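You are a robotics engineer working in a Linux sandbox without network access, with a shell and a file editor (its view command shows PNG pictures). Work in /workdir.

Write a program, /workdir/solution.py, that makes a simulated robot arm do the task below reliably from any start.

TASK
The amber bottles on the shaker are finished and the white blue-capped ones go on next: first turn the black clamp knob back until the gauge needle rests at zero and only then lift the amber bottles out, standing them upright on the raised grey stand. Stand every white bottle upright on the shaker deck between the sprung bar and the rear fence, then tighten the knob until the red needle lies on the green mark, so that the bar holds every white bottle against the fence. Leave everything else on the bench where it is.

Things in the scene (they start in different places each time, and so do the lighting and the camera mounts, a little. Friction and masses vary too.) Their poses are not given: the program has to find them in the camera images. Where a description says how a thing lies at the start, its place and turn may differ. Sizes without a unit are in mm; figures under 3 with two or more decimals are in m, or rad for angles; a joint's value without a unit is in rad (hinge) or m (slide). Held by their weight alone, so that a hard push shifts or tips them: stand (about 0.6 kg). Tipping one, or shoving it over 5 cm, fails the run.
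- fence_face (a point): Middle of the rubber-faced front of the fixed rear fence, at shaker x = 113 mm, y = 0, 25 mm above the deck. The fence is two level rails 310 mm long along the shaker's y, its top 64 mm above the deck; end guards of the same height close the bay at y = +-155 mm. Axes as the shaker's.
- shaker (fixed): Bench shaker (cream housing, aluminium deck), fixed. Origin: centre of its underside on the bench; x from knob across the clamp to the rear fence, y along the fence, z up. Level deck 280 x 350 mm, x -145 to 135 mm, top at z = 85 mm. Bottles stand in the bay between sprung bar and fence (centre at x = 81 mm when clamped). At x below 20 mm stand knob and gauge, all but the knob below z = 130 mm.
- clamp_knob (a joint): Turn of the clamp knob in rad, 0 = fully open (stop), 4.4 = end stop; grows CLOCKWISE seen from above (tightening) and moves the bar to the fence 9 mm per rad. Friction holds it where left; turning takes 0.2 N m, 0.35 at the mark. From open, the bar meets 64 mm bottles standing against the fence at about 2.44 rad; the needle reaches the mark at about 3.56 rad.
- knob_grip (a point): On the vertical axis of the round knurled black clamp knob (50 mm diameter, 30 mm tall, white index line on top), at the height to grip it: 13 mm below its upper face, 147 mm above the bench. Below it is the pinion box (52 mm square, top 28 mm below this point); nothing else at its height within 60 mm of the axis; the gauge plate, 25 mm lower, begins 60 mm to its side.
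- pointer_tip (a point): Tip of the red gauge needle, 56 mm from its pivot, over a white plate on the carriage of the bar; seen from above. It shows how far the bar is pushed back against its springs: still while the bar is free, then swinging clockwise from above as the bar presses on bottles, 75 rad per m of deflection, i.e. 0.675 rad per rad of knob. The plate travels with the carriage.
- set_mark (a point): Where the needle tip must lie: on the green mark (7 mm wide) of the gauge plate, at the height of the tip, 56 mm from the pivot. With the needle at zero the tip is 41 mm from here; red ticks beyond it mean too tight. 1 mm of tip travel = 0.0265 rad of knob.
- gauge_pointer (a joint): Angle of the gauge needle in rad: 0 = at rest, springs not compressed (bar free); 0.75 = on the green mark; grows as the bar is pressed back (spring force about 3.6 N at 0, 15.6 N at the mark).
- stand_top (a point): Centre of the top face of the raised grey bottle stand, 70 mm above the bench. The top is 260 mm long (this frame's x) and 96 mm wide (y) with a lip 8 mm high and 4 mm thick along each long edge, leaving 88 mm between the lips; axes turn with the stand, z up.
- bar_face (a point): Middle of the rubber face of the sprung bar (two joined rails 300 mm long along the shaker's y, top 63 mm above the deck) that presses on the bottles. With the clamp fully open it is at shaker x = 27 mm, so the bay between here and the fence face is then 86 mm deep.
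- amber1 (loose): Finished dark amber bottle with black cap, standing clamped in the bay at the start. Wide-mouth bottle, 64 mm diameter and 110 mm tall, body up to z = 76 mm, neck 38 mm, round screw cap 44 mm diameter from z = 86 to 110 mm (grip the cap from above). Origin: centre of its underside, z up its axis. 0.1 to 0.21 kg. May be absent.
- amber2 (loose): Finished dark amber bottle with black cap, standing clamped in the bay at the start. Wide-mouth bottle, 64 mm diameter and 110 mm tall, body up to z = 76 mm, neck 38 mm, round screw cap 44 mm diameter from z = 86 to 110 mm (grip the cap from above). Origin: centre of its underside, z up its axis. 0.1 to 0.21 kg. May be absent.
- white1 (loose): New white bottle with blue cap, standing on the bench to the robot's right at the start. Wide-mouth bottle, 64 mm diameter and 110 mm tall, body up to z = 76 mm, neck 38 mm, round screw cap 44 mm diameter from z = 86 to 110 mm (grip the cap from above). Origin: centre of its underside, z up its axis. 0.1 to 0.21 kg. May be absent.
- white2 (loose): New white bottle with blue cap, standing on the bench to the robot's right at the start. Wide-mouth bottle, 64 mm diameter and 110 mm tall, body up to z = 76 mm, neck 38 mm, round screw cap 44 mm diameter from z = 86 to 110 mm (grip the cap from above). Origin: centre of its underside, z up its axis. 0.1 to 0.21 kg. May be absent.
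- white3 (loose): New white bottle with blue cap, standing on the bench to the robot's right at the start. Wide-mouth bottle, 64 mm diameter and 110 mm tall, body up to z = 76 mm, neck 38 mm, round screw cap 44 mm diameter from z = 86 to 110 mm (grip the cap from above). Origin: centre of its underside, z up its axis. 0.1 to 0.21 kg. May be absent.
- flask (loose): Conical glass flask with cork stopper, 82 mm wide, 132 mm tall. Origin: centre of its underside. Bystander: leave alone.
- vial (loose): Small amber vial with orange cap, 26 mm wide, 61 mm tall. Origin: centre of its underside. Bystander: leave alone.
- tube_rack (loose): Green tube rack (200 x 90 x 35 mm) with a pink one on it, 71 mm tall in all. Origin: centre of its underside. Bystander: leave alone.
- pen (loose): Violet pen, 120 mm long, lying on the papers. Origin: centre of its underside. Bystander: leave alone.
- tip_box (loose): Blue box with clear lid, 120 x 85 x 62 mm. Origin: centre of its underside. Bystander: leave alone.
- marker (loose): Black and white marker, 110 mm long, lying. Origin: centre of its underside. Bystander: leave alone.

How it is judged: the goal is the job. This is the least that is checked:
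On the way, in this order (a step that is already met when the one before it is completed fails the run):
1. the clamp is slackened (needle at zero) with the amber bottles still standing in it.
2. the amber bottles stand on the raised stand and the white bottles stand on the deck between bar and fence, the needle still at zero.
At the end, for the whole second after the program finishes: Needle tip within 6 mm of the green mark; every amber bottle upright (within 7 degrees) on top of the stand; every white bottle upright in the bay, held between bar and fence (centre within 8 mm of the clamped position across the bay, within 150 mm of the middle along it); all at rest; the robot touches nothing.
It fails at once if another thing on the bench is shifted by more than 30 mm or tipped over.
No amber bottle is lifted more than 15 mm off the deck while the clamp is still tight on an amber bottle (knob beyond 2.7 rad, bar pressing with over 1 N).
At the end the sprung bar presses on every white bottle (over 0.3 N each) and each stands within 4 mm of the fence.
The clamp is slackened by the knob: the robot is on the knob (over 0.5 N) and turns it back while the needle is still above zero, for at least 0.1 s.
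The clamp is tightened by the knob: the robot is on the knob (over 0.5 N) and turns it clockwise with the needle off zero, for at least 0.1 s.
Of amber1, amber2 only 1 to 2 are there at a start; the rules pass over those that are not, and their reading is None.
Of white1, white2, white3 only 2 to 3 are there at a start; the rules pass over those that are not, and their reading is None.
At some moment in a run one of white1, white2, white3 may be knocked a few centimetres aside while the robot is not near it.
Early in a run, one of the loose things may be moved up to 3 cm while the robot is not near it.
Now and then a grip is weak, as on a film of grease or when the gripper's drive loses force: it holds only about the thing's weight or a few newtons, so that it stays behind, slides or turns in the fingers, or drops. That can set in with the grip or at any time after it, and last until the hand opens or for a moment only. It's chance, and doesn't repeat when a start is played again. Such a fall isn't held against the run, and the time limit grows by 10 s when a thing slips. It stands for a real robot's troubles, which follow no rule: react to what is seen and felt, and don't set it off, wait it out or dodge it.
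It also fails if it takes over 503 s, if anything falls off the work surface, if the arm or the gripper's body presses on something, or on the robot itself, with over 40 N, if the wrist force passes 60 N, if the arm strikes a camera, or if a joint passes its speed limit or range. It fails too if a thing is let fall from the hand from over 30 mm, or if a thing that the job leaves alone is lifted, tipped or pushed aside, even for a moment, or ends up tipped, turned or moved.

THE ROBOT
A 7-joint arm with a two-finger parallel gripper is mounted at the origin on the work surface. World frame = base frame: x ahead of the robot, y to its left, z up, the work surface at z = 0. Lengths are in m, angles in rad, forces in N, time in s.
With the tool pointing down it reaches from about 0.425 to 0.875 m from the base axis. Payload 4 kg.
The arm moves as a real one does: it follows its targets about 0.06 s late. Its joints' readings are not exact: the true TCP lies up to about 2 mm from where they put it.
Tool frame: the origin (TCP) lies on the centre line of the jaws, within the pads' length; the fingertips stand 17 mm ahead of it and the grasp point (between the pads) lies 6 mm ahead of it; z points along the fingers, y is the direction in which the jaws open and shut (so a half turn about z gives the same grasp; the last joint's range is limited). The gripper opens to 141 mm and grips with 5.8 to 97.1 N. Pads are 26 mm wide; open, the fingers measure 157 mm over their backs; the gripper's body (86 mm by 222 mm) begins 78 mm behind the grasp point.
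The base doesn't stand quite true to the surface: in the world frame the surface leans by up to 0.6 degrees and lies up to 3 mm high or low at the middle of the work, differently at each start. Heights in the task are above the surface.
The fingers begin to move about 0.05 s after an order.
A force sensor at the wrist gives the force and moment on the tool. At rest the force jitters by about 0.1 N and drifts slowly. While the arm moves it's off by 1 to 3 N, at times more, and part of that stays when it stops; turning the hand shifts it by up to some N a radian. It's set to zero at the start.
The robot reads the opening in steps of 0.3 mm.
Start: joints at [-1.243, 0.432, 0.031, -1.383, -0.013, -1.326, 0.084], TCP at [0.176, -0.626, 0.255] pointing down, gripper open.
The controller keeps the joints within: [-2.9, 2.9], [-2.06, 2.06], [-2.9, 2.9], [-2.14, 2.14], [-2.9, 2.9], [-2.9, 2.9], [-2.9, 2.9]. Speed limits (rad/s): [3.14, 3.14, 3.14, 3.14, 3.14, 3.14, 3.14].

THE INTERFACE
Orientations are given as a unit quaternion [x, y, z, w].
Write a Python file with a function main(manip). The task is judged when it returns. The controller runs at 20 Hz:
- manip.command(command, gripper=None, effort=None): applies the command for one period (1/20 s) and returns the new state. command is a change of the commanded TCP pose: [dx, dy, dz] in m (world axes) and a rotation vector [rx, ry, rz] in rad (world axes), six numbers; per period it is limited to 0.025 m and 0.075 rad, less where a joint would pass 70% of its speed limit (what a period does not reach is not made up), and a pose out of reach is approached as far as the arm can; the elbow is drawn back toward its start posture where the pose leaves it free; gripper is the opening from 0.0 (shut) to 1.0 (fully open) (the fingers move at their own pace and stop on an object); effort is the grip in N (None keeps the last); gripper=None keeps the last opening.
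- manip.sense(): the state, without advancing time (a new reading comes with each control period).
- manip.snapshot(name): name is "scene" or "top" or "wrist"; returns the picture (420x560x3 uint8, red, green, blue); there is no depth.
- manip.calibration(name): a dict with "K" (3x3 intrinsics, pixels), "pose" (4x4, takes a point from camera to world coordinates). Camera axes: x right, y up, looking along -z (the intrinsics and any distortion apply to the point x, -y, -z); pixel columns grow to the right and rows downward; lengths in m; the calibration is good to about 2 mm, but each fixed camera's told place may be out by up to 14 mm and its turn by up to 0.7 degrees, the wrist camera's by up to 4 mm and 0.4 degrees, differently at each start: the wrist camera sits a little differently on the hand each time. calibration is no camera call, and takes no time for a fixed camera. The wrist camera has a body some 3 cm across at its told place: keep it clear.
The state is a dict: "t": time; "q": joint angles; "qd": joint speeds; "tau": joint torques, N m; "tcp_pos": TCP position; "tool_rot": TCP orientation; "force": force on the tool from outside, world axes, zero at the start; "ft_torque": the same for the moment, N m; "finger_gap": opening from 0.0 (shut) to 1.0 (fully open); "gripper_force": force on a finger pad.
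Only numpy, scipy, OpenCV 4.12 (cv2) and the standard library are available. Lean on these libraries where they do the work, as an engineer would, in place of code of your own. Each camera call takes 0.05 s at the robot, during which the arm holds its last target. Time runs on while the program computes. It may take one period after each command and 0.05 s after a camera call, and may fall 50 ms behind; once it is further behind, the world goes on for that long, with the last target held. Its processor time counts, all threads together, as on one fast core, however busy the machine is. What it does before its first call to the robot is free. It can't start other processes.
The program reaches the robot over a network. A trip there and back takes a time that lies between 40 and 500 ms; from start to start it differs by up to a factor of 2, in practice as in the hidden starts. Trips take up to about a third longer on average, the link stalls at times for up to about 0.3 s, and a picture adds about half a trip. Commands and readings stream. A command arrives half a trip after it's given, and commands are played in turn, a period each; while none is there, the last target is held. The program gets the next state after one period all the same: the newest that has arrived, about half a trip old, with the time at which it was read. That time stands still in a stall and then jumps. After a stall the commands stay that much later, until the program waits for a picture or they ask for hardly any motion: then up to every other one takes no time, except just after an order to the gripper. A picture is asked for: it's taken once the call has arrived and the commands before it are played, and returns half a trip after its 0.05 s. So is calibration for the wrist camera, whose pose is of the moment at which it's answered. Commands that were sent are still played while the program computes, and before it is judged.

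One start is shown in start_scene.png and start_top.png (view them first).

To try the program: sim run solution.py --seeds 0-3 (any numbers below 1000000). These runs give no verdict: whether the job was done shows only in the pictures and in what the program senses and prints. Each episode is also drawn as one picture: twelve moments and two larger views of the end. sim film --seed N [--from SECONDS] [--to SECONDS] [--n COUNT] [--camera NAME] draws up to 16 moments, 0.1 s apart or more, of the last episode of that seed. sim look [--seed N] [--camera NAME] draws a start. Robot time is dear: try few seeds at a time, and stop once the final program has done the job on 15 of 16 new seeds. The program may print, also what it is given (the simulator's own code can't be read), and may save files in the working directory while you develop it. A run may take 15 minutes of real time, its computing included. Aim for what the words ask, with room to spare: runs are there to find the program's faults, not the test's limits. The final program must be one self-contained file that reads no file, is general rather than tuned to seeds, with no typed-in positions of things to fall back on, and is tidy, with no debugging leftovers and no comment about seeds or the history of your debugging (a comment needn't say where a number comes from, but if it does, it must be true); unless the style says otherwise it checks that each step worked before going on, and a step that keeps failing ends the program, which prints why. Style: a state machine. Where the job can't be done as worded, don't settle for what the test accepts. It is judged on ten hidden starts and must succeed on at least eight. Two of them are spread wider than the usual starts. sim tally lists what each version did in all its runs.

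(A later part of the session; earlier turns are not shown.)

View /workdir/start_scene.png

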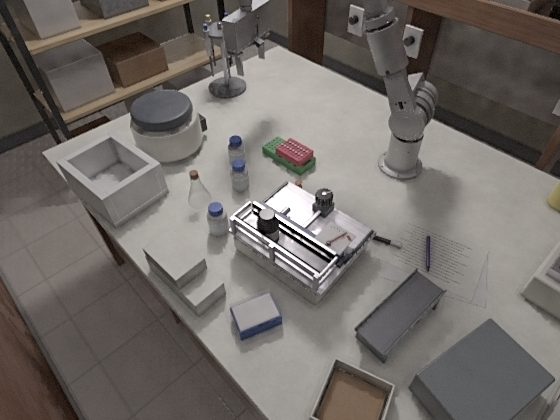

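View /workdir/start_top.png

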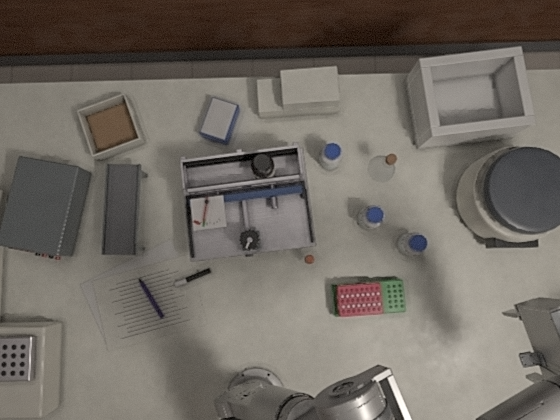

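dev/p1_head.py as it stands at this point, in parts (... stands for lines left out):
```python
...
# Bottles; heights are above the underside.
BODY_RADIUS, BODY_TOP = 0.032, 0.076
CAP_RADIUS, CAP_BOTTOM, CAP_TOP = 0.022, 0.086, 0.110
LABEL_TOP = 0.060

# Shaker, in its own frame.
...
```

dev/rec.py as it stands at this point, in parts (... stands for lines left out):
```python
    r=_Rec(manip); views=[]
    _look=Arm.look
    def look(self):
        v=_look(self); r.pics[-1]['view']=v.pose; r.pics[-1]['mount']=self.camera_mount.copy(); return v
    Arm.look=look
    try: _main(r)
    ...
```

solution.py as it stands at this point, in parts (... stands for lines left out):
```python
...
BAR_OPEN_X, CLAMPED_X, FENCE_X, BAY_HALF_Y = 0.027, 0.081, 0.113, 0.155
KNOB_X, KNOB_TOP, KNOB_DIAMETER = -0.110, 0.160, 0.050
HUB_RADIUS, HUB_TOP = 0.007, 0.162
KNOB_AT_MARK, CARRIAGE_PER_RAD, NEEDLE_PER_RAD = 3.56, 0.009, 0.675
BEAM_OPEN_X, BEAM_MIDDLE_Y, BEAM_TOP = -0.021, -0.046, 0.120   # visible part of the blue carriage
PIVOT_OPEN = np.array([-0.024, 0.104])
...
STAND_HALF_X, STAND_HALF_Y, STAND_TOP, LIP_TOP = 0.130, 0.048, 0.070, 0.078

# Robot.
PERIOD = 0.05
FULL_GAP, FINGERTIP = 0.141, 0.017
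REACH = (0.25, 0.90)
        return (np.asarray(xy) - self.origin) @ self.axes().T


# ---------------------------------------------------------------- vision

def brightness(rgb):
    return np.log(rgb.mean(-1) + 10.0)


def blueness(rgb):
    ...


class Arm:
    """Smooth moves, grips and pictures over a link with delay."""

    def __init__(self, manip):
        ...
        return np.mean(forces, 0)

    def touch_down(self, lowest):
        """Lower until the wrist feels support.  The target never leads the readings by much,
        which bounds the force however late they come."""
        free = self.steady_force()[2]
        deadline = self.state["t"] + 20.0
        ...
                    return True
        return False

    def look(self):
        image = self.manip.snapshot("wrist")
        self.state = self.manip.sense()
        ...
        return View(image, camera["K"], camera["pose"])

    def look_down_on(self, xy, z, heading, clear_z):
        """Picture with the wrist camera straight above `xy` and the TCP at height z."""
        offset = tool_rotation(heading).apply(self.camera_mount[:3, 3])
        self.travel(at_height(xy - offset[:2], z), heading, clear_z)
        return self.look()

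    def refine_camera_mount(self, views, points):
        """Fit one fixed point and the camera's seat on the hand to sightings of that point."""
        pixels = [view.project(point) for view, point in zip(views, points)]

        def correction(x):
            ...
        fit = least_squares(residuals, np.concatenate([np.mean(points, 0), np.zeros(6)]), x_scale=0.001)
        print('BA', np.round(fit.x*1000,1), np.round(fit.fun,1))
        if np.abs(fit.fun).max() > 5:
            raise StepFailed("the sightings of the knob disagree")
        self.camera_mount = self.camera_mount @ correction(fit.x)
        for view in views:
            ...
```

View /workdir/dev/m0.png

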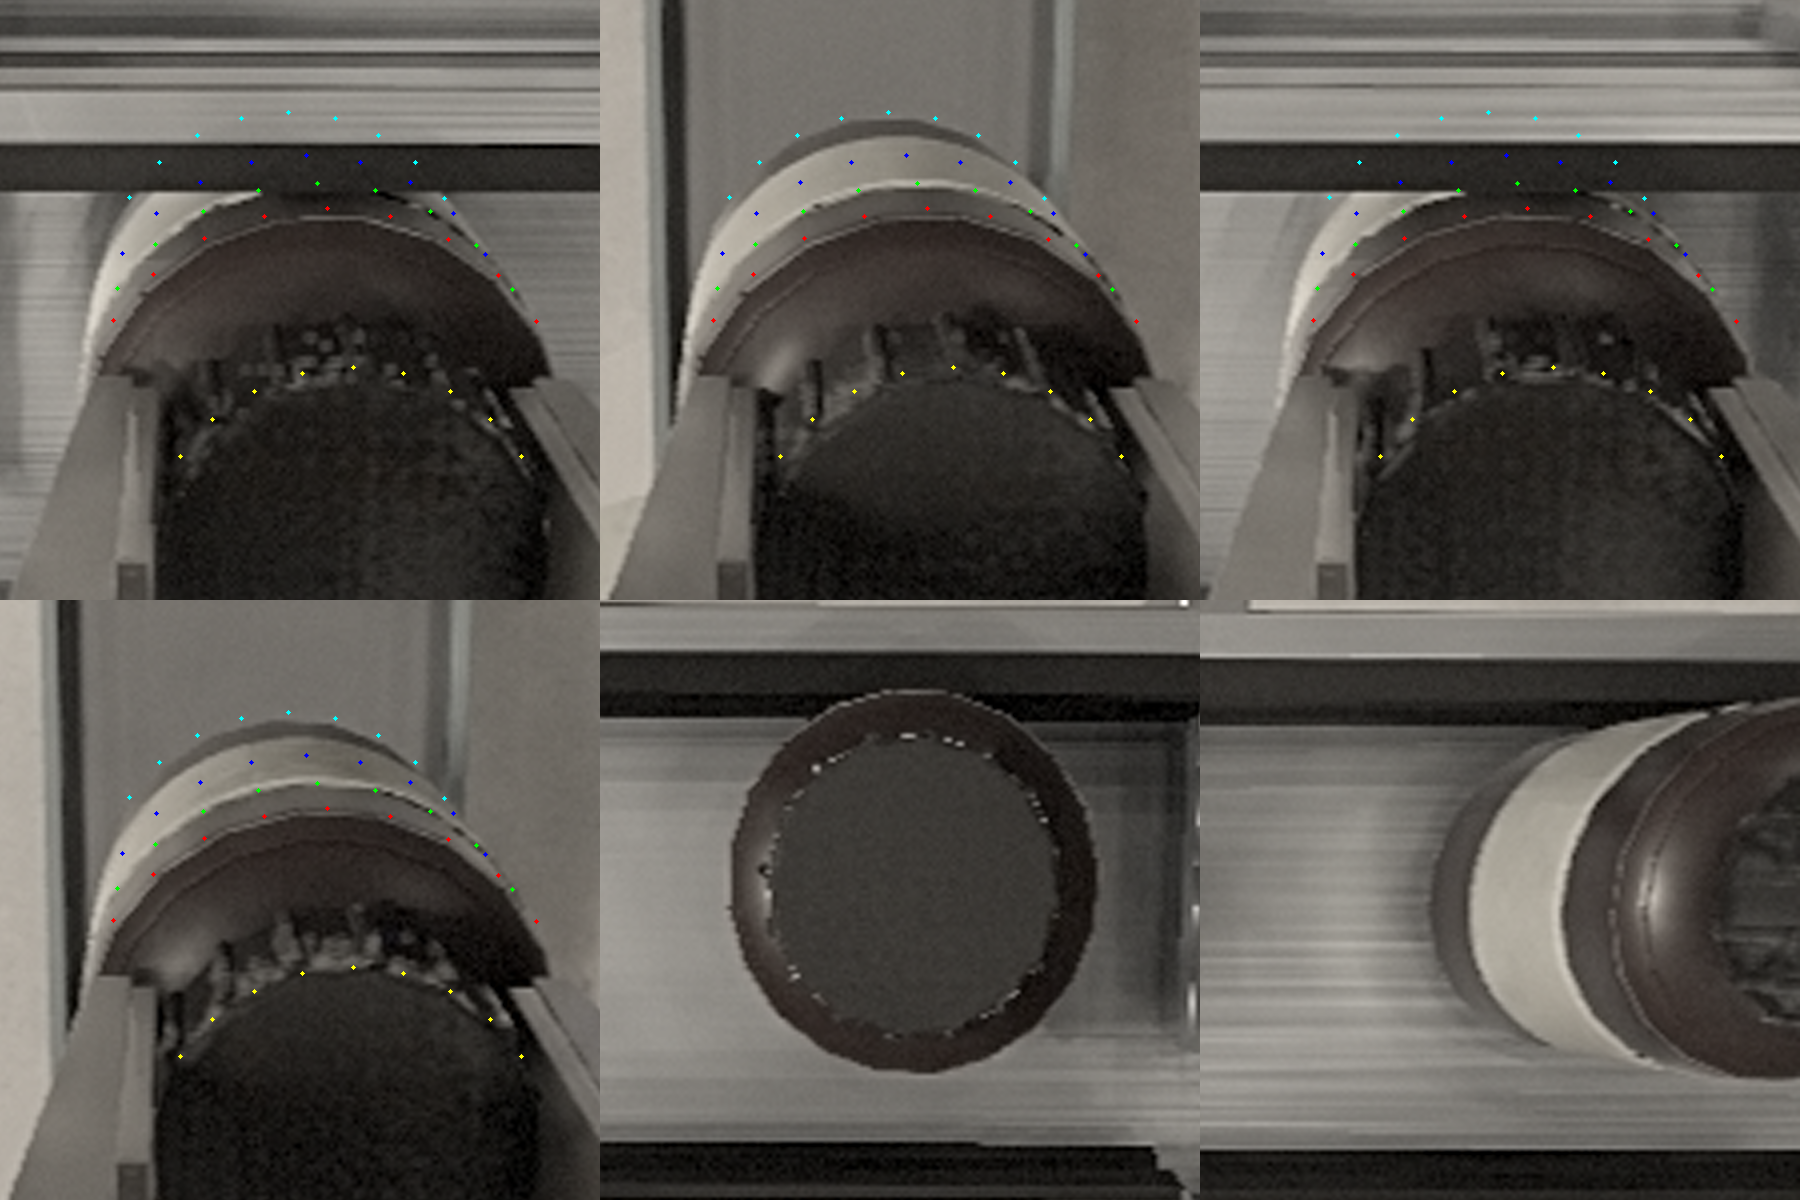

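```bash
cd /workdir; python3 - <<'E'
h=open('dev/p1_head.py').read()
h=h.replace("LABEL_TOP = 0.060","LABEL_TOP = 0.058")
open('dev/p1_head.py','w').write(h)
v=open('dev/p2_vision.py').read()
v=v[:v.index("def hang(")]+'''def side_profile(view, tool, colour):
    """Edges down the side of a held bottle (cap's rim or label's), in steps of PROFILE_STEP."""
    radius, z = (CAP_RADIUS, CAP_BOTTOM) if colour == "white" else (BODY_RADIUS, LABEL_TOP)
    depths = CAP_GRIP_Z - z + np.arange(-90, 91) * PROFILE_STEP
    arc = radius * direction(np.linspace(-0.7, 0.3, 25))
    points = at_height(np.tile(arc, (len(depths), 1, 1)), depths[:, None])
    rgb = view.colours(points @ tool[:3, :3].T + tool[:3, 3])
    values = -blueness(rgb) if colour == "white" else rgb.mean(-1)
    return np.maximum(ndimage.gaussian_filter1d(values.mean(1), 3, order=1), 0).astype(np.float32)


def slide_between(before, after):
    """How far a held bottle has moved down the fingers between two side profiles."""
    margin = 45
    match = cv2.matchTemplate(after[:, None], before[margin:-margin, None], cv2.TM_CCORR)
    return (match.argmax() - margin) * PROFILE_STEP

'''
v=v.replace("# ---------------------------------------------------------------- vision\n","# ---------------------------------------------------------------- vision\n\nPROFILE_STEP = 0.0005\n\n")
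open('dev/p2_vision.py','w').write(v)
E
cat > dev/p3_arm.py <<'E'

# ---------------------------------------------------------------- robot

def tool_rotation(heading, tilt=0.0):
    """Tool x toward `heading`, fingers down; a positive tilt leans the hand toward the heading."""
    return Rotation.from_euler("ZYX", [heading, tilt, np.pi])


class Arm:
    """Smooth moves, grips and pictures over a link with delay."""

    def __init__(self, manip):
        self.manip = manip
        camera = self.catch_up()
        self.intrinsics = camera["K"]
        self.camera_mount = np.linalg.inv(self.tool_pose()) @ camera["pose"]
        self.take_up_readings()
        self.heading, self.tilt = bearing(self.rot.apply([1, 0, 0])), 0.0
        self.home = (self.pos.copy(), self.heading)

    def catch_up(self):
        """Bring the readings up to date: this call is answered only after all commands are played."""
        camera = self.manip.calibration("wrist")
        self.state = self.manip.sense()
        return camera

    def take_up_readings(self):
        """Count further commands from where the arm has come to rest."""
        self.pos = np.array(self.state["tcp_pos"])
        self.rot = Rotation.from_quat(self.state["tool_rot"])

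    def tool_pose(self):
        pose = np.eye(4)
        pose[:3, :3] = Rotation.from_quat(self.state["tool_rot"]).as_matrix()
        pose[:3, 3] = self.state["tcp_pos"]
        return pose

    @property
    def gap(self):
        return self.state["finger_gap"] * FULL_GAP

    def step(self, pos, rot, opening=None, effort=None):
        change = np.concatenate([pos - self.pos, (rot * self.rot.inv()).as_rotvec()])
        self.state = self.manip.command(change, opening, effort)
        self.pos, self.rot = pos, rot

    def pause(self, seconds):
        """Hold the pose; returns the readings that came in meanwhile."""
        states = []
        for _ in range(round(seconds / PERIOD)):
            self.step(self.pos, self.rot)
            states.append(self.state)
        return states

    def settle(self, seconds=0.3):
        self.pause(seconds)
        self.catch_up()

    def steady_force(self):
        return np.mean([state["force"] for state in self.pause(0.2)], 0)

    def ramp(self, duration):
        """Minimum-jerk progress from 0 to 1, one value a period; its peak rate is 1.875 / duration."""
        u = np.linspace(0, 1, int(np.ceil(max(duration, 0.3) / PERIOD)) + 1)[1:]
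        return u ** 3 * (10 - 15 * u + 6 * u * u)

    def glide(self, pos, heading=None, tilt=None, speed=0.3, acceleration=0.9, check=None):
        """Straight move within a peak speed and acceleration; `check` is called every period."""
        start = np.array([*self.pos, self.heading, self.tilt])
        goal = np.array([*pos, self.heading if heading is None else heading, self.tilt if tilt is None else tilt])
        distance, angle = np.linalg.norm(goal[:3] - start[:3]), np.linalg.norm(goal[3:] - start[3:])
        duration = max(1.875 * distance / speed, 1.875 * angle / TURN_SPEED, np.sqrt(5.8 * distance / acceleration))
        for progress in self.ramp(duration):
            now = start + (goal - start) * progress
            self.heading, self.tilt = now[3:]
            self.step(now[:3], tool_rotation(self.heading, self.tilt))
            if check:
                check()

    def is_on_target(self, tolerance=0.004):
        turn = (Rotation.from_quat(self.state["tool_rot"]) * self.rot.inv()).magnitude()
        return np.linalg.norm(self.state["tcp_pos"] - self.pos) < tolerance and turn < 0.02

    def make_up(self):
        """In free space: come to rest and make up what the controller left out of earlier moves."""
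        goal = self.pos
        for _ in range(3):
            self.settle(1.5)
            if self.is_on_target(0.0005):
                return
            self.take_up_readings()
            start, turn = self.rot, (tool_rotation(self.heading, self.tilt) * self.rot.inv()).as_rotvec()
            origin, distance = self.pos, np.linalg.norm(goal - self.pos)
            for progress in self.ramp(max(distance / 0.05, np.linalg.norm(turn) / 0.3)):
                self.step(origin + (goal - origin) * progress, Rotation.from_rotvec(turn * progress) * start)
        self.settle(1.0)
        if not self.is_on_target():
            raise StepFailed(f"the hand cannot reach {np.round(goal, 3)}")

    def arrive(self):
        self.settle()
        if not self.is_on_target():
            self.make_up()

    def travel(self, pos, heading, clear_z=CLEAR_Z):
        """Empty-handed move to `pos`, rising first if the hand is below `clear_z`."""
        if self.pos[2] < clear_z - 0.005:
            self.glide(at_height(self.pos[:2], clear_z))
        self.glide(pos, heading, 0.0, speed=0.42, acceleration=1.2)

    def order_gap(self, gap, effort=None):
        self.step(self.pos, self.rot, gap / FULL_GAP, effort)

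    def set_gap(self, gap, effort=None):
        """Order the opening and wait until the fingers have stopped."""
        self.order_gap(gap, effort)
        self.settle(0.4)
        for _ in range(12):
            before = self.state
            self.pause(0.1)
            if self.state["t"] > before["t"] and abs(self.state["finger_gap"] - before["finger_gap"]) < 0.004:
                return

    def twist(self, angle):
        """Turn a gripped, fixed thing about the vertical.  The position target follows the readings and
        gives way to the force, so that being slightly off the thing's axis builds up no load."""
        start, heading = self.pos, self.heading
        for progress in self.ramp(1.875 * abs(angle) / TURN_SPEED):
            force = self.state["force"]
            if np.linalg.norm(force) > 35.0:
                raise StepFailed("the knob pushes back too hard")
            give = np.clip(self.state["tcp_pos"] + 0.00005 * force - start, -0.003, 0.003)
            self.heading = heading + angle * progress
            self.step(self.pos + 0.3 * (start + give - self.pos), tool_rotation(self.heading))
        self.pause(0.3)

    def touch_down(self, lowest):
        """Lower until the wrist feels support.  The target never leads the readings by much,
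        which bounds the force however late they come."""
        free = self.steady_force()[2]
        deadline = self.state["t"] + 25.0
        while self.state["tcp_pos"][2] > lowest and self.state["t"] < deadline:
            z = min(self.pos[2], max(self.pos[2] - 0.0006, self.state["tcp_pos"][2] - 0.003))
            self.step(at_height(self.pos[:2], z), self.rot)
            if self.state["force"][2] - free > 2.5:
                self.catch_up()
                if self.steady_force()[2] - free > 2.0:
                    self.step(at_height(self.pos[:2], self.state["tcp_pos"][2]), self.rot)
                    return True
        return False

    def look(self, rest=0.4):
        self.pause(rest)
        image = self.manip.snapshot("wrist")
        self.state = self.manip.sense()
        return View(image, self.intrinsics, self.tool_pose() @ self.camera_mount)

    def look_fixed(self, name):
        camera = self.manip.calibration(name)
        image = self.manip.snapshot(name)
        self.state = self.manip.sense()
        return View(image, camera["K"], camera["pose"])

    def look_from(self, pos, heading, clear_z=CLEAR_Z):
        self.travel(pos, heading, clear_z)
        view = self.look(0.6)
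        if not self.is_on_target():
            self.make_up()
            view = self.look()
        return view

    def look_down_on(self, xy, z, heading):
        """Picture with the wrist camera straight above `xy` and the TCP at height z."""
        offset = tool_rotation(heading).apply(self.camera_mount[:3, 3])
        return self.look_from(at_height(xy - offset[:2], z), heading)

    def refine_camera_mount(self, views, points):
        """Fit one fixed point and the camera's seat on the hand to sightings of that point.
        Corrects the views and returns the point."""
        pixels = [view.project(point) for view, point in zip(views, points)]
        poses = [view.pose for view in views]

        def correction(x):
            change = np.eye(4)
            change[:3, :3] = Rotation.from_rotvec(x[6:]).as_matrix()
            change[:3, 3] = x[3:6]
            return change

        def residuals(x):
            for view, pose in zip(views, poses):
                view.pose = pose @ correction(x)
            errors = [view.project(x[:3]) - pixel for view, pixel in zip(views, pixels)]
            return np.concatenate([np.ravel(errors) / 0.6, x[3:6] / 0.002, x[6:] / 0.003])

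        fit = least_squares(residuals, np.concatenate([np.mean(points, 0), np.zeros(6)]), x_scale=0.001)
        if np.abs(residuals(fit.x)).max() > 5:
            raise StepFailed("the sightings of the knob disagree")
        self.camera_mount = self.camera_mount @ correction(fit.x)
        return fit.x[:3]

E
sed -i 's/^PERIOD = 0.05$/PERIOD, TURN_SPEED = 0.05, 1.2/' dev/p1_head.py
cat > dev/p4_job.py <<'E'

# ---------------------------------------------------------------- the job

class State(Enum):
    SURVEY = auto()
    MEASURE_SHAKER = auto()
    SLACKEN = auto()
    CHOOSE = auto()
    GRASP = auto()
    LIFT = auto()
    PUT_BACK = auto()
    CARRY = auto()
    SET_DOWN = auto()
    CHECK_PLACE = auto()
    SEARCH = auto()
    CHECK_EMPTIED = auto()
    CHECK_LOADED = auto()
    TIGHTEN = auto()
    CHECK_CLAMPED = auto()
    DONE = auto()


# Where a state leads when its step fails; those not listed are tried again.
ON_FAILURE = {
    State.GRASP: State.SEARCH,
    State.LIFT: State.PUT_BACK,
    State.PUT_BACK: State.SEARCH,
    State.CARRY: State.PUT_BACK,
    State.SET_DOWN: State.PUT_BACK,
    State.CHECK_PLACE: State.SEARCH,
    State.CHECK_EMPTIED: State.CHOOSE,
    State.CHECK_LOADED: State.CHOOSE,
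    State.CHECK_CLAMPED: State.SLACKEN,
}


@dataclass(eq=False)
class Bottle:
    colour: str
    xy: np.ndarray          # where it was last seen
    placed: bool = False


def distance_to_path(xy, start, end):
    along = end - start
    share = np.clip((xy - start) @ along / max(along @ along, 1e-9), 0, 1)
    return np.linalg.norm(start + share * along - xy)


class Job:
    """One method per state; each returns the next state or raises StepFailed."""

    def __init__(self, manip):
        self.arm = Arm(manip)
        self.shaker = self.stand = None
        self.floor = 0.0                # height of the bench at the shaker
        self.top_error = np.zeros(2)    # to be added to what the top camera says
        self.bottles = []
        self.emptied = False
        self.bottle = None              # the one being handled
        self.goal = None
        self.route = []
        self.seated = None              # its side profile when it was gripped
        self.slide = 0.0

    def run(self):
        state, failures = State.SURVEY, Counter()
        while state is not State.DONE:
            try:
                dbg(f"{self.arm.state['t']:.1f} {state.name}")
                state = getattr(self, state.name.lower())()
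            except StepFailed as error:
                print(f"{self.arm.state['t']:.0f} s, {state.name}: {error}")
                failures[state, self.bottle] += 1
                if failures[state, self.bottle] >= MAX_TRIES:
                    print(f"Stopped: {state.name} failed {MAX_TRIES} times, last because {error}.")
                    return
                state = ON_FAILURE.get(state, state)
        print("Done: amber bottles on the stand, white bottles clamped, needle on the mark.")

    # -- what is where

    def on_stand(self, xy, margin=0.0):
        return (np.abs(self.stand.local(xy)) < np.array([STAND_HALF_X, STAND_HALF_Y]) - margin).all(-1)

    def on_shaker(self, xy, margin=0.0):
        x, y = np.moveaxis(self.shaker.local(xy), -1, 0)
        return (x > DECK_X[0] + margin) & (x < DECK_X[1] - margin) & (np.abs(y) < DECK_HALF_Y - margin)

    def in_bay(self, xy):
        x, y = self.shaker.local(xy)
        return BAR_OPEN_X + 0.025 < x < FENCE_X - 0.025 and abs(y) < BAY_HALF_Y - 0.025

    def support(self, xy):
        """Height of what a bottle at xy stands on."""
        return self.floor + DECK_TOP * self.on_shaker(xy) + STAND_TOP * self.on_stand(xy)

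    def of_colour(self, colour):
        return [bottle for bottle in self.bottles if bottle.colour == colour]

    def others(self):
        return [bottle for bottle in self.bottles if bottle is not self.bottle]

    def heading_at(self, xy):
        """Jaws across the bay: the hand's long side then lies along the shaker's, clear of it."""
        return bearing(xy) + np.clip(self.shaker.yaw + np.pi / 2 - bearing(xy), -MAX_WRIST_TURN, MAX_WRIST_TURN)

    def bottles_near(self, view, colour, xy, reach):
        """Places of the upright bottles of a colour that the view shows about xy, nearest first."""
        centres = grid(xy, reach, 0.003)
        centres = centres[np.linalg.norm(centres - self.shaker.world([KNOB_X, 0]), axis=1) > KNOB_DIAMETER]
        bases = self.support(centres)
        found = [sighting for base in np.unique(bases)
                 for sighting in find_bottles(view, colour, centres[bases == base], base, MIN_SCORE[colour])]
        dbg('  near', colour, [(np.round(self.shaker.local(p) * 1000), round(float(s), 2)) for p, s in found])
        return sorted((place for place, _ in found), key=lambda place: np.linalg.norm(place - xy))

    def bottles_in_bay(self, view, colour, threshold):
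        x, y = np.meshgrid(np.arange(0.058, 0.085, 0.003), np.arange(-0.126, 0.127, 0.003))
        centres = self.shaker.world(np.stack([x.ravel(), y.ravel()], -1))
        found = find_bottles(view, colour, centres, self.floor + DECK_TOP, threshold)
        dbg('  bay', colour, [(np.round(self.shaker.local(p) * 1000), round(float(s), 2)) for p, s in found], round(float(bottle_score(view, colour, centres, self.floor + DECK_TOP).max()), 2))
        return [place for place, _ in found]

    def look_at_bay(self):
        return self.arm.look_down_on(self.shaker.world([SET_DOWN_X, 0.0]), 0.34, self.shaker.yaw)

    def locate(self, bottle, reach):
        """Look straight down on a bottle and note where it is; False if it does not stand there."""
        for _ in range(3):
            z = max(self.support(bottle.xy) + CAP_TOP + 0.075, CLEAR_Z)
            view = self.arm.look_down_on(bottle.xy, z, self.heading_at(bottle.xy))
            places = self.unclaimed(self.bottles_near(view, bottle.colour, bottle.xy, reach), bottle)
            if not places:
                return False
            moved, bottle.xy = np.linalg.norm(places[0] - bottle.xy), places[0]
            if moved < 0.025:
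                return True
        return False

    def unclaimed(self, places, bottle):
        """Those of the places that are not accounted for by another bottle."""
        others = [other.xy for other in self.of_colour(bottle.colour) if other is not bottle]
        return [xy for xy in places if all(np.linalg.norm(xy - other) > BODY_RADIUS for other in others)]

    def measure_stand(self):
        view = self.arm.look_down_on(self.stand.origin, 0.33, self.stand.yaw + np.pi / 2)
        yaws = self.stand.yaw + np.radians(np.arange(-15, 16))
        score, stand = find_stand(view, self.stand.origin, 0.06, yaws, 0.002)
        dbg('  stand', score, stand)
        if score < 0.25:
            raise StepFailed("the stand is not to be seen")
        self.stand = stand

    # -- finding the layout

    def survey(self):
        view = self.arm.look_fixed("top")
        self.shaker = rough_shaker(view)
        middle = np.array([REACH[1] / 2, 0.0])
        _, self.stand = find_stand(view, middle, 0.62, np.radians(np.arange(-45, 46, 3)), 0.004)
        self.bottles = [Bottle("white", xy) for xy in rough_blue_caps(view) if not self.on_shaker(xy)]
        if not self.bottles:
            raise StepFailed("no white bottle is to be seen")
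        return State.MEASURE_SHAKER

    def gauge_viewpoint(self, shaker):
        return at_height(shaker.world([KNOB_X, 0.06]), 0.26), shaker.yaw

    def measure_shaker(self):
        """Sight the knob from several sides: this places it and calibrates the wrist camera."""
        arm = self.arm
        arm.travel(at_height(self.shaker.world([-0.03, 0.0]), 0.37), self.shaker.yaw)
        arm.make_up()
        views = [arm.look()]
        hub, score = find_hub(views[0], self.shaker.world([KNOB_X, 0.0]), 0.05, HUB_TOP)
        if score < 0.3:
            raise StepFailed("the knob is not to be seen")
        shaker = Frame(hub - KNOB_X * direction(self.shaker.yaw), self.shaker.yaw)
        above = at_height(hub, CLEAR_Z)
        for pos, heading in ((above, bearing(hub) + 1.5), self.gauge_viewpoint(shaker), (above, bearing(hub) - 1.5)):
            views.append(arm.look_from(pos, heading))
        sightings = [at_height(find_hub(view, hub, 0.015, HUB_TOP)[0], HUB_TOP) for view in views]
        hub = arm.refine_camera_mount(views, sightings)
        self.floor = hub[2] - HUB_TOP
        yaw = beam_yaw(views[0], shaker, self.floor)
        shaker = Frame(hub[:2] - KNOB_X * direction(yaw), yaw)

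        self.top_error, self.shaker = shaker.origin - self.shaker.origin, shaker
        self.stand.origin = self.stand.origin + self.top_error
        for bottle in self.bottles:
            bottle.xy = bottle.xy + self.top_error
        dbg('  shaker', shaker, self.floor, self.top_error, score)
        return State.SLACKEN

    # -- the clamp

    def read_clamp(self):
        """Knob angle, from its index line, and needle angle."""
        view = self.arm.look_from(*self.gauge_viewpoint(self.shaker))
        hub, _ = find_hub(view, self.shaker.world([KNOB_X, 0.0]), 0.006, self.floor + HUB_TOP)
        line, contrast = index_direction(view, hub, self.floor + KNOB_TOP)
        if contrast < 0.15:
            raise StepFailed("the knob's index line is not to be seen")
        knob = wrap(self.shaker.yaw - line - KNOB_END / 2) + KNOB_END / 2
        needle = read_needle(view, self.shaker, self.floor, knob)
        dbg('  knob', round(knob, 3), round(needle, 3), contrast)
        return knob, needle

    def turn_knob(self, angle):
        """One stroke, clockwise if positive, centred in the wrist's range."""
        arm, hub = self.arm, self.shaker.world([KNOB_X, 0.0])
        angle += np.sign(angle) * KNOB_PLAY
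        arm.order_gap(KNOB_OPENING)
        arm.travel(at_height(hub, self.floor + KNOB_TOP + 0.04), bearing(hub) + angle / 2)
        arm.arrive()
        try:
            arm.glide(at_height(hub, self.floor + KNOB_GRIP_Z))
            arm.pause(0.8)
            arm.set_gap(0.0, KNOB_EFFORT)
            if abs(arm.gap - KNOB_DIAMETER) > 0.006:
                raise StepFailed("the fingers missed the knob")
            arm.twist(-angle)
        finally:
            self.let_go(KNOB_OPENING)

    def slacken(self):
        """Open the clamp all the way, which leaves the most room for the white bottles."""
        knob, needle = self.read_clamp()
        if knob > KNOB_OPEN + 0.15:
            self.turn_knob(KNOB_OPEN - knob)
            knob, needle = self.read_clamp()
        if knob > KNOB_OPEN + 0.15 or abs(needle) > 0.08:
            raise StepFailed(f"the clamp is not open (knob {knob:.2f}, needle {needle:.2f})")
        return State.CHOOSE

    def tighten(self):
        def missing_turn():
            knob, needle = self.read_clamp()
            return (NEEDLE_AT_MARK - needle) / NEEDLE_PER_RAD if needle > 0.15 else KNOB_AT_MARK - knob, needle

        turn, needle = missing_turn()
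        if abs(needle - NEEDLE_AT_MARK) > NEEDLE_TOLERANCE:
            self.turn_knob(turn)
            _, needle = missing_turn()
        if abs(needle - NEEDLE_AT_MARK) > NEEDLE_TOLERANCE:
            raise StepFailed(f"the needle is at {needle:.2f}, off the mark")
        return State.CHECK_CLAMPED

    # -- moving a bottle

    def choose(self):
        """Amber before white; of each, the one nearest the end of the bay that it has to pass."""
        for colour, side in (("amber", 1), ("white", -1)):
            waiting = [bottle for bottle in self.of_colour(colour) if not bottle.placed]
            if waiting:
                self.bottle = min(waiting, key=lambda bottle: np.linalg.norm(bottle.xy - self.gate(side)))
                return State.GRASP
            self.bottle = None
            if not self.emptied:
                return State.CHECK_EMPTIED
        return State.CHECK_LOADED

    def gate(self, side):
        """The point over the bench just outside one end of the bay."""
        return self.shaker.world([SET_DOWN_X, side * (DECK_HALF_Y + BODY_RADIUS + 0.005)])

    def free_place(self):
        """The farthest free place on the stand or in the bay, so that no bottle has to pass over another."""
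        if self.bottle.colour == "amber":
            places = [self.stand.world([x, 0.0]) for x in (-0.055, 0.055)]
            places.sort(key=lambda xy: -np.linalg.norm(xy - self.gate(1)))
            places += [self.stand.world([x, 0.0]) for x in (-0.085, 0.085)]
        else:
            count = len(self.of_colour("white"))
            ys = np.concatenate([np.linspace(0.05, -0.05, count) * min(count - 1, 2), np.arange(0.11, -0.111, -0.005)])
            places = [self.shaker.world([SET_DOWN_X, y]) for y in ys]
        for xy in places:
            if all(np.linalg.norm(xy - other.xy) > 2 * BODY_RADIUS + 0.010 for other in self.others()):
                return xy
        raise StepFailed(f"there is no room for the {self.bottle.colour} bottle")

    def plan_route(self, start, goal):
        """Way points that enter and leave the bay by its ends, so that a bottle is never over the rails."""
        route = [start, goal]
        if self.on_shaker(start) != self.on_shaker(goal):
            outside = goal if self.on_shaker(start) else start
            route.insert(1, self.gate(np.sign(self.shaker.local(outside)[1])))
        return route

    def carry_height(self):
        """TCP height at which the held bottle clears everything along the route."""
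        tops = [(other.xy, self.support(other.xy) + CAP_TOP) for other in self.others()]
        tops.append((self.shaker.world([KNOB_X, 0.0]), self.floor + HUB_TOP))
        below = [top for xy, top in tops for leg in zip(self.route, self.route[1:])
                 if distance_to_path(xy, *leg) < BODY_RADIUS + CAP_RADIUS + 0.015]
        return max([self.floor + FENCE_TOP] + below) + CARRY_MARGIN + CAP_GRIP_Z

    def holding(self):
        return abs(self.arm.gap - 2 * CAP_RADIUS) < 0.008

    def check_hold(self):
        if not self.holding():
            self.bottle.xy = np.array(self.arm.state["tcp_pos"][:2])
            raise StepFailed(f"the {self.bottle.colour} bottle has slipped out of the fingers")

    def look_at_held(self):
        """Measure how far the held bottle has slid since it was gripped."""
        view = self.arm.look(0.2)
        self.check_hold()
        profile = side_profile(view, self.arm.tool_pose(), self.bottle.colour)
        if self.seated is None:
            self.seated = profile
        self.slide = slide_between(self.seated, profile)
        dbg('  slide', round(self.slide * 1000, 1), round(self.arm.gap * 1000, 1), round(self.arm.state['gripper_force'], 1), np.round(self.arm.state['force'], 1))
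        return view

    def let_go(self, opening):
        arm = self.arm
        arm.set_gap(opening)
        arm.glide(at_height(arm.pos[:2], max(arm.pos[2] + 0.05, CLEAR_Z)))
        arm.order_gap(FULL_GAP)

    def grasp(self):
        arm, bottle = self.arm, self.bottle
        if not self.locate(bottle, 0.075):
            raise StepFailed(f"the {bottle.colour} bottle is not where it was")
        self.goal = self.free_place()
        xy = bottle.xy
        if self.in_bay(xy):     # never press it against the fence
            x, y = self.shaker.local(xy)
            xy = self.shaker.world([min(x, CLAMPED_X - 0.0015), y])
        z = self.support(xy) + CAP_GRIP_Z
        arm.order_gap(CAP_OPENING)
        arm.glide(at_height(xy, z + 0.045))
        arm.arrive()
        arm.glide(at_height(xy, z))
        arm.pause(0.4)
        arm.set_gap(0.0, CAP_EFFORT)
        if not self.holding():
            self.let_go(CAP_OPENING)
            raise StepFailed("the fingers missed the cap")
        self.seated = None
        self.route = self.plan_route(self.shaker.world([SET_DOWN_X, self.shaker.local(xy)[1]])
                                     if self.in_bay(xy) else xy, self.goal)
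        return State.LIFT

    def lift(self):
        """Rise in two stages, checking the grip while the bottle can still be put straight back."""
        arm = self.arm
        self.look_at_held()
        for z in (arm.pos[2] + 0.015, self.carry_height()):
            arm.glide(at_height(self.route[0], z), acceleration=0.5, check=self.check_hold)
            self.look_at_held()
            if abs(self.slide) > MAX_SLIDE or arm.state["gripper_force"] < 0.5 * CAP_EFFORT:
                raise StepFailed(f"the grip is weak (slid {1000 * self.slide:.0f} mm, "
                                 f"{arm.state['gripper_force']:.0f} N)")
        return State.CARRY

    def carry(self):
        arm = self.arm
        for xy in self.route[1:]:
            arm.glide(at_height(xy, arm.pos[2]), self.heading_at(xy), acceleration=0.6, check=self.check_hold)
        view = self.look_at_held()
        if self.bottle.colour == "white":
            self.make_room(view)
        return State.SET_DOWN

    def make_room(self, view):
        """Allow for a bottle in the bay that has been knocked toward the goal."""
        for xy in self.bottles_in_bay(view, "white", MIN_SCORE["white"]):
            neighbours = [other for other in self.others() if np.linalg.norm(other.xy - xy) < 0.06]
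            if neighbours:
                min(neighbours, key=lambda other: np.linalg.norm(other.xy - xy)).xy = xy
        goal = self.free_place()
        if np.linalg.norm(goal - self.goal) > 0.001:
            self.route, self.goal = [self.goal, goal], goal
            for xy in self.route:
                self.arm.glide(at_height(xy, self.carry_height()), acceleration=0.6, check=self.check_hold)

    def lower_and_release(self):
        arm = self.arm
        seated_z = self.support(arm.pos[:2]) + CAP_GRIP_Z
        near_z = min(seated_z + max(self.slide, 0.0) + 0.012, arm.pos[2])
        arm.glide(at_height(arm.pos[:2], near_z), acceleration=0.5, check=self.check_hold)
        arm.settle()
        felt = arm.touch_down(seated_z - 0.010)
        dbg('  touch', felt, round((arm.state['tcp_pos'][2] - seated_z) * 1000, 1), np.round(arm.state['force'], 1), arm.state['gripper_force'])
        self.bottle.xy = arm.pos[:2]
        self.let_go(CAP_OPENING)

    def set_down(self):
        self.lower_and_release()
        return State.CHECK_PLACE

    def put_back(self):
        """Stand a bottle that is still in the hand where it came from, to grip it afresh."""
        arm = self.arm
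        arm.settle()
        if not self.holding():
            self.let_go(CAP_OPENING)
            return State.SEARCH
        if np.linalg.norm(arm.pos[:2] - self.bottle.xy) > 0.02:
            self.route = self.plan_route(arm.pos[:2], self.bottle.xy)
            for xy in self.route:
                arm.glide(at_height(xy, self.carry_height()), self.heading_at(xy), acceleration=0.6,
                          check=self.check_hold)
        self.lower_and_release()
        return State.GRASP

    def check_place(self):
        bottle = self.bottle
        if not self.locate(bottle, 0.045):
            raise StepFailed(f"the {bottle.colour} bottle does not stand where it was put")
        inside = self.in_bay(bottle.xy) if bottle.colour == "white" else self.on_stand(bottle.xy, 0.032)
        if not inside or np.linalg.norm(bottle.xy - self.goal) > 0.015:
            raise StepFailed(f"the {bottle.colour} bottle stands off its place")
        bottle.placed = True
        return State.CHOOSE

    def search(self):
        """Find the bottle in hand again after it was lost or moved."""
        arm, bottle = self.arm, self.bottle
        view = arm.look_down_on(bottle.xy, 0.38, self.heading_at(bottle.xy))
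        places = self.unclaimed(self.bottles_near(view, bottle.colour, bottle.xy, 0.2), bottle)
        if not places:
            raise StepFailed(f"the {bottle.colour} bottle is not to be seen standing")
        bottle.xy = places[0]
        return State.GRASP

    # -- checks between the stages

    def check_emptied(self):
        """Take stock of the amber bottles in the bay."""
        found = self.bottles_in_bay(self.look_at_bay(), "amber", 0.45)
        if not self.of_colour("amber"):
            if not found:
                raise StepFailed("no amber bottle is to be seen in the bay")
            self.measure_stand()
        self.bottles += [Bottle("amber", xy) for xy in found]
        self.emptied = not found
        return State.CHOOSE

    def check_loaded(self):
        """Every white bottle must stand in the bay, none be left on the bench."""
        found = self.bottles_in_bay(self.look_at_bay(), "white", MIN_SCORE["white"])
        whites = self.of_colour("white")
        for bottle in whites:
            bottle.placed = any(np.linalg.norm(xy - bottle.xy) < 0.02 for xy in found)
        if not all(bottle.placed for bottle in whites):
            raise StepFailed("a white bottle has left its place in the bay")
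        return State.TIGHTEN

    def check_clamped(self):
        found = self.bottles_in_bay(self.look_at_bay(), "white", MIN_SCORE["white"])
        clamped = [xy for xy in found if abs(self.shaker.local(xy)[0] - CLAMPED_X) < 0.005]
        if len(clamped) < len(self.of_colour("white")):
            raise StepFailed("not every white bottle stands against the fence")
        return State.DONE


def main(manip):
    Job(manip).run()
E
sed -i 's/^KNOB_AT_MARK, CARRIAGE_PER_RAD, NEEDLE_PER_RAD = 3.56, 0.009, 0.675/KNOB_AT_MARK, KNOB_END, CARRIAGE_PER_RAD, NEEDLE_PER_RAD = 3.56, 4.4, 0.009, 0.675/' dev/p1_head.py
cat > dev/build.sh <<'E'
cd /workdir; cat dev/p1_head.py dev/p2_vision.py dev/p3_arm.py dev/p4_job.py > dev/full.py
grep -v '^ *dbg(' dev/full.py > solution.py
(cat dev/full.py; echo 'dbg = print'; cat dev/rec.py) > dev/try.py
E
sed -i 's/def look(self):/def look(self,*a):/; s/v=_look(self);/v=_look(self,*a);/' dev/rec.py
sh dev/build.sh; time sim run dev/try.py --seeds 13,24,6 2>&1 | tee dev/out1.txt
```

```text
seed 13: ran (222.31 s, 0.99 s of it while the program computed)
  peaks (forces smoothed over 0.04 s; joint_speed as a share of its limit): {'wrist_N': 15.11, 'joint_speed': 0.47}
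  printed:
    0.3 SURVEY
    1.2 MEASURE_SHAKER
      shaker Frame(origin=array([ 0.59410251, -0.00886223]), yaw=np.float64(-0.050300883603717136)) -0.004574954611185567 [-0.01167322 -0.00100875] 0.7500607
    25.2 SLACKEN
      knob 3.58 0.769 0.91806984
      knob 0.142 -0.036 0.73279715
    47.5 CHOOSE
    47.5 CHECK_EMPTIED
      bay amber [(array([ 83., -59.]), 0.9), (array([84., 72.]), 0.77)] 0.82
      stand 0.8439278 Frame(origin=array([0.50584314, 0.33191398]), yaw=np.float64(-0.05235987755982989))
    53.9 CHOOSE
    53.9 GRASP
      near amber [(array([80., 69.]), 0.91)]
    60.8 LIFT
      slide 0.0 43.5 35.0 [ 0.7 -0.4 -0.7]
      slide 0.0 43.5 35.0 [ 0.9 -0.3 -1.1]
      slide 0.0 43.5 35.0 [ 0.8 -0.5 -1.4]
    65.5 CARRY
      slide -0.5 43.5 35.0 [ 1.  -0.3 -1.3]
    69.5 SET_DOWN
      touch True 1.2 [-0.  -0.5 15.1] 35.00489830970764
    77.4 CHECK_PLACE
      near amber [(array([-160.,  339.]), 0.91)]
    79.6 CHOOSE
    79.6 GRASP
      near amber [(array([ 79., -59.]), 0.88)]
    87.1 LIFT
      slide 0.0 43.5 35.0 [ 1.5 -0.  -0.2]
      slide 0.0 43.5 35.0 [ 0.8 -0.2 -2. ]
      slide 0.0 43.5 35.0 [ 1.   0.  -1.9]
    91.8 CARRY
      slide -1.0 43.5 35.0 [ 0.8 -0.3 -2.2]
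    96.1 SET_DOWN
      touch True 1.0 [-0.4 -0.5 11.6] 35.00342845916748
    104.0 CHECK_PLACE
      near amber [(array([-50., 337.]), 0.86)]
    106.1 CHOOSE
    106.1 CHECK_EMPTIED
      bay amber [] 0.02
    110.1 CHOOSE
    110.1 GRASP
      near white [(array([  26., -208.]), 0.79)]
      near white [(array([  26., -206.]), 0.95)]
    120.2 LIFT
      slide 0.0 43.5 35.0 [ 1.  -0.2 -2.4]
      slide 0.0 43.5 35.0 [ 0.9 -0.2 -2.4]
      slide 0.0 43.5 35.0 [ 1.2 -0.2 -2.1]
    125.3 CARRY
      slide -0.5 43.5 35.0 [ 1.  -0.1 -2.1]
      bay white [] 0.4
    129.1 SET_DOWN
      touch True -0.3 [-0.3 -0.1  9.7] 34.99870419502258
    137.4 CHECK_PLACE
      near white [(array([74., 99.]), 0.96)]
    139.4 CHOOSE
    139.4 GRASP
      near white [(array([-176., -220.]), 0.96)]
    146.8 LIFT
      slide 0.0 43.5 35.0 [ 1.  -0.7  0.2]
      slide 0.0 43.5 35.0 [ 0.9 -0.5 -1.9]
      slide 0.0 43.5 35.0 [ 0.9 -0.5 -1.8]
    151.8 CARRY
      slide -0.5 43.5 35.0 [ 1.1 -0.4 -2.1]
      bay white [(array([74., 99.]), 0.95)] 0.95
    156.0 SET_DOWN
      touch True -0.8 [-0.4 -0.3  9.3] 34.999303221702576
    164.1 CHECK_PLACE
      near white [(array([74., -0.]), 0.96)]
    166.2 CHOOSE
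    166.2 GRASP
      near white [(array([-113., -419.]), 0.95)]
    173.7 LIFT
      slide 0.0 43.5 35.0 [ 1.2 -0.5  0.7]
      slide 0.0 43.5 35.0 [ 0.8 -0.  -2.1]
      slide 0.0 43.5 35.0 [ 1.1 -0.4 -2.1]
    179.0 CARRY
      slide -0.5 43.5 35.0 [ 0.7 -0.3 -2.1]
      bay white [(array([74.,  0.]), 0.95)] 0.94
    182.9 SET_DOWN
      touch True -0.7 [-1.2  0.1 10.7] 35.00021517276764
    191.0 CHECK_PLACE
      near white [(array([  74., -101.]), 0.97)]
    193.3 CHOOSE
    193.3 CHECK_LOADED
      bay white [(array([77., -0.]), 0.95), (array([  77., -101.]), 0.86), (array([ 77., 100.]), 0.77)] 0.93
    197.5 TIGHTEN
      knob 0.159 -0.03 0.73789406
      knob 3.51 0.729 0.92217493
    218.2 CHECK_CLAMPED
      bay white [(array([83., -1.]), 0.95), (array([  82., -102.]), 0.85), (array([84., 99.]), 0.79)] 0.92
    Done: amber bottles on the stand, white bottles clamped, needle on the mark.
    saved /workdir/dev/runs/1799222855_42074.pkl
seed 24: ran (170.0 s, 0.97 s of it while the program computed)
  peaks (forces smoothed over 0.04 s; joint_speed as a share of its limit): {'wrist_N': 12.56, 'joint_speed': 0.52}
  printed:
    0.2 SURVEY
    0.7 MEASURE_SHAKER
      shaker Frame(origin=array([0.5934866 , 0.05808404]), yaw=np.float64(0.00965123561961407)) -0.002410360235773762 [ 0.01149788 -0.00649845] 0.7787336
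    20.7 SLACKEN
      knob 3.535 0.735 0.85391617
      knob 0.149 -0.031 1.1136355
    41.6 CHOOSE
    41.6 CHECK_EMPTIED
      bay amber [(array([ 85., -84.]), 0.78), (array([82., 84.]), 0.58)] 0.72
      stand 0.8150087 Frame(origin=array([0.55932306, 0.40346817]), yaw=np.float64(-0.017453292519943295))
    47.5 CHOOSE
    47.5 GRASP
      near amber [(array([81., 82.]), 0.88)]
    53.6 LIFT
      slide 0.0 43.5 35.0 [ 1.  -0.1 -2. ]
      slide 0.0 43.5 35.0 [ 0.6  0.2 -1.9]
      slide 0.0 43.5 35.0 [ 1.1 -0.  -2.2]
    57.4 CARRY
      slide -0.5 43.5 35.0 [ 0.8 -0.1 -2. ]
    60.8 SET_DOWN
      touch True 0.4 [ 0.3 -0.5 11.3] 34.921175736235455
    67.3 CHECK_PLACE
      near amber [(array([-85., 345.]), 0.81)]
    69.1 CHOOSE
    69.1 GRASP
      near amber [(array([ 79., -86.]), 0.81)]
    75.8 LIFT
      slide -1.0 43.5 35.0 [1.3 0.4 6.2]
      slide -1.0 43.5 35.0 [ 0.7 -0.1 -1.5]
      slide -1.0 43.5 35.0 [ 0.9 -0.1 -1.4]
    79.5 CARRY
      slide -3.5 43.5 35.0 [ 0.7 -0.1 -1.8]
    83.4 SET_DOWN
      touch True 3.3 [ 0.5  0.1 10.5] 34.92272676900029
    89.2 CHECK_PLACE
      near amber [(array([ 25., 344.]), 0.85)]
    91.0 CHOOSE
    91.0 CHECK_EMPTIED
      bay amber [] 0.09
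    94.8 CHOOSE
    94.8 GRASP
      near white [(array([ -85., -355.]), 0.95)]
      near white [(array([ -84., -355.]), 0.96)]
    103.9 LIFT
      slide -0.5 43.5 35.0 [ 1.5 -0.  -0.2]
      slide -0.5 43.5 35.0 [ 1.1  0.2 -1.9]
      slide -0.5 43.5 35.0 [ 1.1 -0.  -2. ]
    108.1 CARRY
      slide -1.0 43.5 35.0 [ 1.   0.1 -2. ]
      bay white [] 0.45
    112.0 SET_DOWN
      touch True 4.2 [ 0.6  0.1 11.7] 34.922034648188855
    117.7 CHECK_PLACE
      near white [(array([74., 48.]), 0.97)]
    119.5 CHOOSE
    119.5 GRASP
      near white [(array([-140., -551.]), 0.97)]
    126.9 LIFT
      slide -0.5 44.0 12.0 [ 1.2 -0.2  0.5]
      slide -0.5 43.5 35.0 [ 0.9  0.  -1.9]
      slide -0.5 43.5 35.0 [ 0.8 -0.2 -2.1]
    131.0 CARRY
      slide -1.0 43.5 35.0 [ 1.1 -0.2 -1.9]
      bay white [(array([74., 51.]), 0.96)] 0.96
    135.8 SET_DOWN
      touch True 4.2 [-0.8 -0.2 11.3] 34.978092778331416
    141.4 CHECK_PLACE
      near white [(array([ 74., -53.]), 0.97)]
    143.2 CHOOSE
    143.2 CHECK_LOADED
      bay white [(array([75., 51.]), 0.95), (array([ 75., -50.]), 0.95)] 0.91
    146.9 TIGHTEN
      knob 0.132 -0.023 1.1194072
      knob 3.553 0.744 0.83996534
    166.3 CHECK_CLAMPED
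      bay white [(array([ 81., -51.]), 0.95), (array([82., 50.]), 0.95)] 0.95
    Done: amber bottles on the stand, white bottles clamped, needle on the mark.
    saved /workdir/dev/runs/1799222801_42074.pkl
seed 6: ran (186.15 s, 1.1 s of it while the program computed)
  peaks (forces smoothed over 0.04 s; joint_speed as a share of its limit): {'wrist_N': 13.21, 'joint_speed': 0.58}
  printed:
    0.2 SURVEY
    0.9 MEASURE_SHAKER
      shaker Frame(origin=array([0.54714091, 0.06425563]), yaw=np.float64(-0.052844650717217445)) 0.002661497911102151 [0.00388712 0.00269108] 0.86021906
    22.0 SLACKEN
      knob 3.543 0.755 0.84562063
      knob 0.157 -0.017 0.81684923
    43.2 CHOOSE
    43.2 CHECK_EMPTIED
      bay amber [(array([83., 85.]), 0.86), (array([ 83., -46.]), 0.83)] 0.75
      stand 0.69856757 Frame(origin=array([0.50174628, 0.38890272]), yaw=np.float64(0.1396263401595464))
    50.1 CHOOSE
    50.1 GRASP
      near amber [(array([84., 84.]), 0.89)]
    56.3 LIFT
      slide 0.0 43.5 35.0 [-0.5 -0.9 -1.3]
      slide 0.0 43.5 35.0 [-0.7 -0.7 -2.3]
      slide 0.5 43.5 35.0 [-0.6 -0.8 -2.6]
    60.3 CARRY
      slide 1.0 43.5 35.0 [-0.7 -1.  -2.6]
    64.0 SET_DOWN
      touch True 0.9 [-1.9 -1.3 12.2] 35.056394934654236
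    71.7 CHECK_PLACE
      near amber [(array([-116.,  310.]), 0.95)]
    73.7 CHOOSE
    73.7 GRASP
      near amber [(array([ 83., -49.]), 0.86)]
    80.5 LIFT
      slide 0.0 43.5 35.0 [-0.1 -0.7  1.4]
      slide 0.0 43.5 35.0 [-0.8 -0.8 -2.2]
      slide 0.0 43.5 35.0 [-0.4 -0.8 -2.3]
    84.6 CARRY
      slide 0.5 43.5 35.0 [-0.6 -0.5 -2.3]
    88.4 SET_DOWN
      touch True 0.8 [-2.3 -1.5 13. ] 35.0442910194397
    96.0 CHECK_PLACE
      near amber [(array([ -7., 332.]), 0.9)]
    98.0 CHOOSE
    98.0 CHECK_EMPTIED
      bay amber [] 0.16
    102.0 CHOOSE
    102.0 GRASP
      near white [(array([ -94., -281.]), 0.98)]
    109.8 LIFT
      slide -1.0 43.5 35.0 [-0.9 -0.6 -2.4]
      slide -0.5 43.5 35.0 [-0.9 -0.7 -2.6]
      slide -0.5 43.5 35.0 [-0.9 -0.9 -2.8]
    114.3 CARRY
      slide -1.0 43.5 35.0 [-0.9 -0.9 -2.3]
      bay white [] 0.38
    118.2 SET_DOWN
      touch True -0.7 [-2.5 -0.8 10.9] 35.022563338279724
    125.7 CHECK_PLACE
      near white [(array([74., 50.]), 0.98)]
    127.7 CHOOSE
    127.7 GRASP
      near white []
    132 s, GRASP: the white bottle is not where it was
    131.7 SEARCH
      near white [(array([   7., -469.]), 0.95)]
    133.8 GRASP
      near white [(array([   7., -467.]), 0.97)]
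    140.0 LIFT
      slide 0.0 43.5 35.0 [-1.7 -0.5  1.8]
      slide -0.5 43.5 35.0 [-0.8 -0.6 -2.3]
      slide -0.5 43.5 35.0 [-0.8 -0.9 -2.4]
    144.7 CARRY
      slide -1.5 43.5 35.0 [-0.8 -0.6 -2.1]
      bay white [(array([75., 50.]), 0.98)] 0.95
    148.7 SET_DOWN
      touch True -0.5 [-3.7 -0.6 11.1] 35.01128554344177
    156.2 CHECK_PLACE
      near white [(array([ 74., -52.]), 0.98)]
    158.2 CHOOSE
    158.2 CHECK_LOADED
      bay white [(array([74., 51.]), 0.97), (array([ 75., -50.]), 0.96)] 0.95
    162.1 TIGHTEN
      knob 0.174 -0.015 0.8171649
      knob 3.508 0.731 0.8244004
    182.1 CHECK_CLAMPED
      bay white [(array([ 81., -51.]), 0.96), (array([81., 50.]), 0.97)] 0.94
    Done: amber bottles on the stand, white bottles clamped, needle on the mark.
    saved /workdir/dev/runs/1799222818_42074.pkl
seed 6 drawn, picture: /workdir/pics/film_6_6.png
seed 13 drawn, picture: /workdir/pics/film_6_13.png
seed 24 drawn, picture: /workdir/pics/film_6_24.png
3 run

real	3m42.113s
user	0m0.033s
sys	0m0.008s
```

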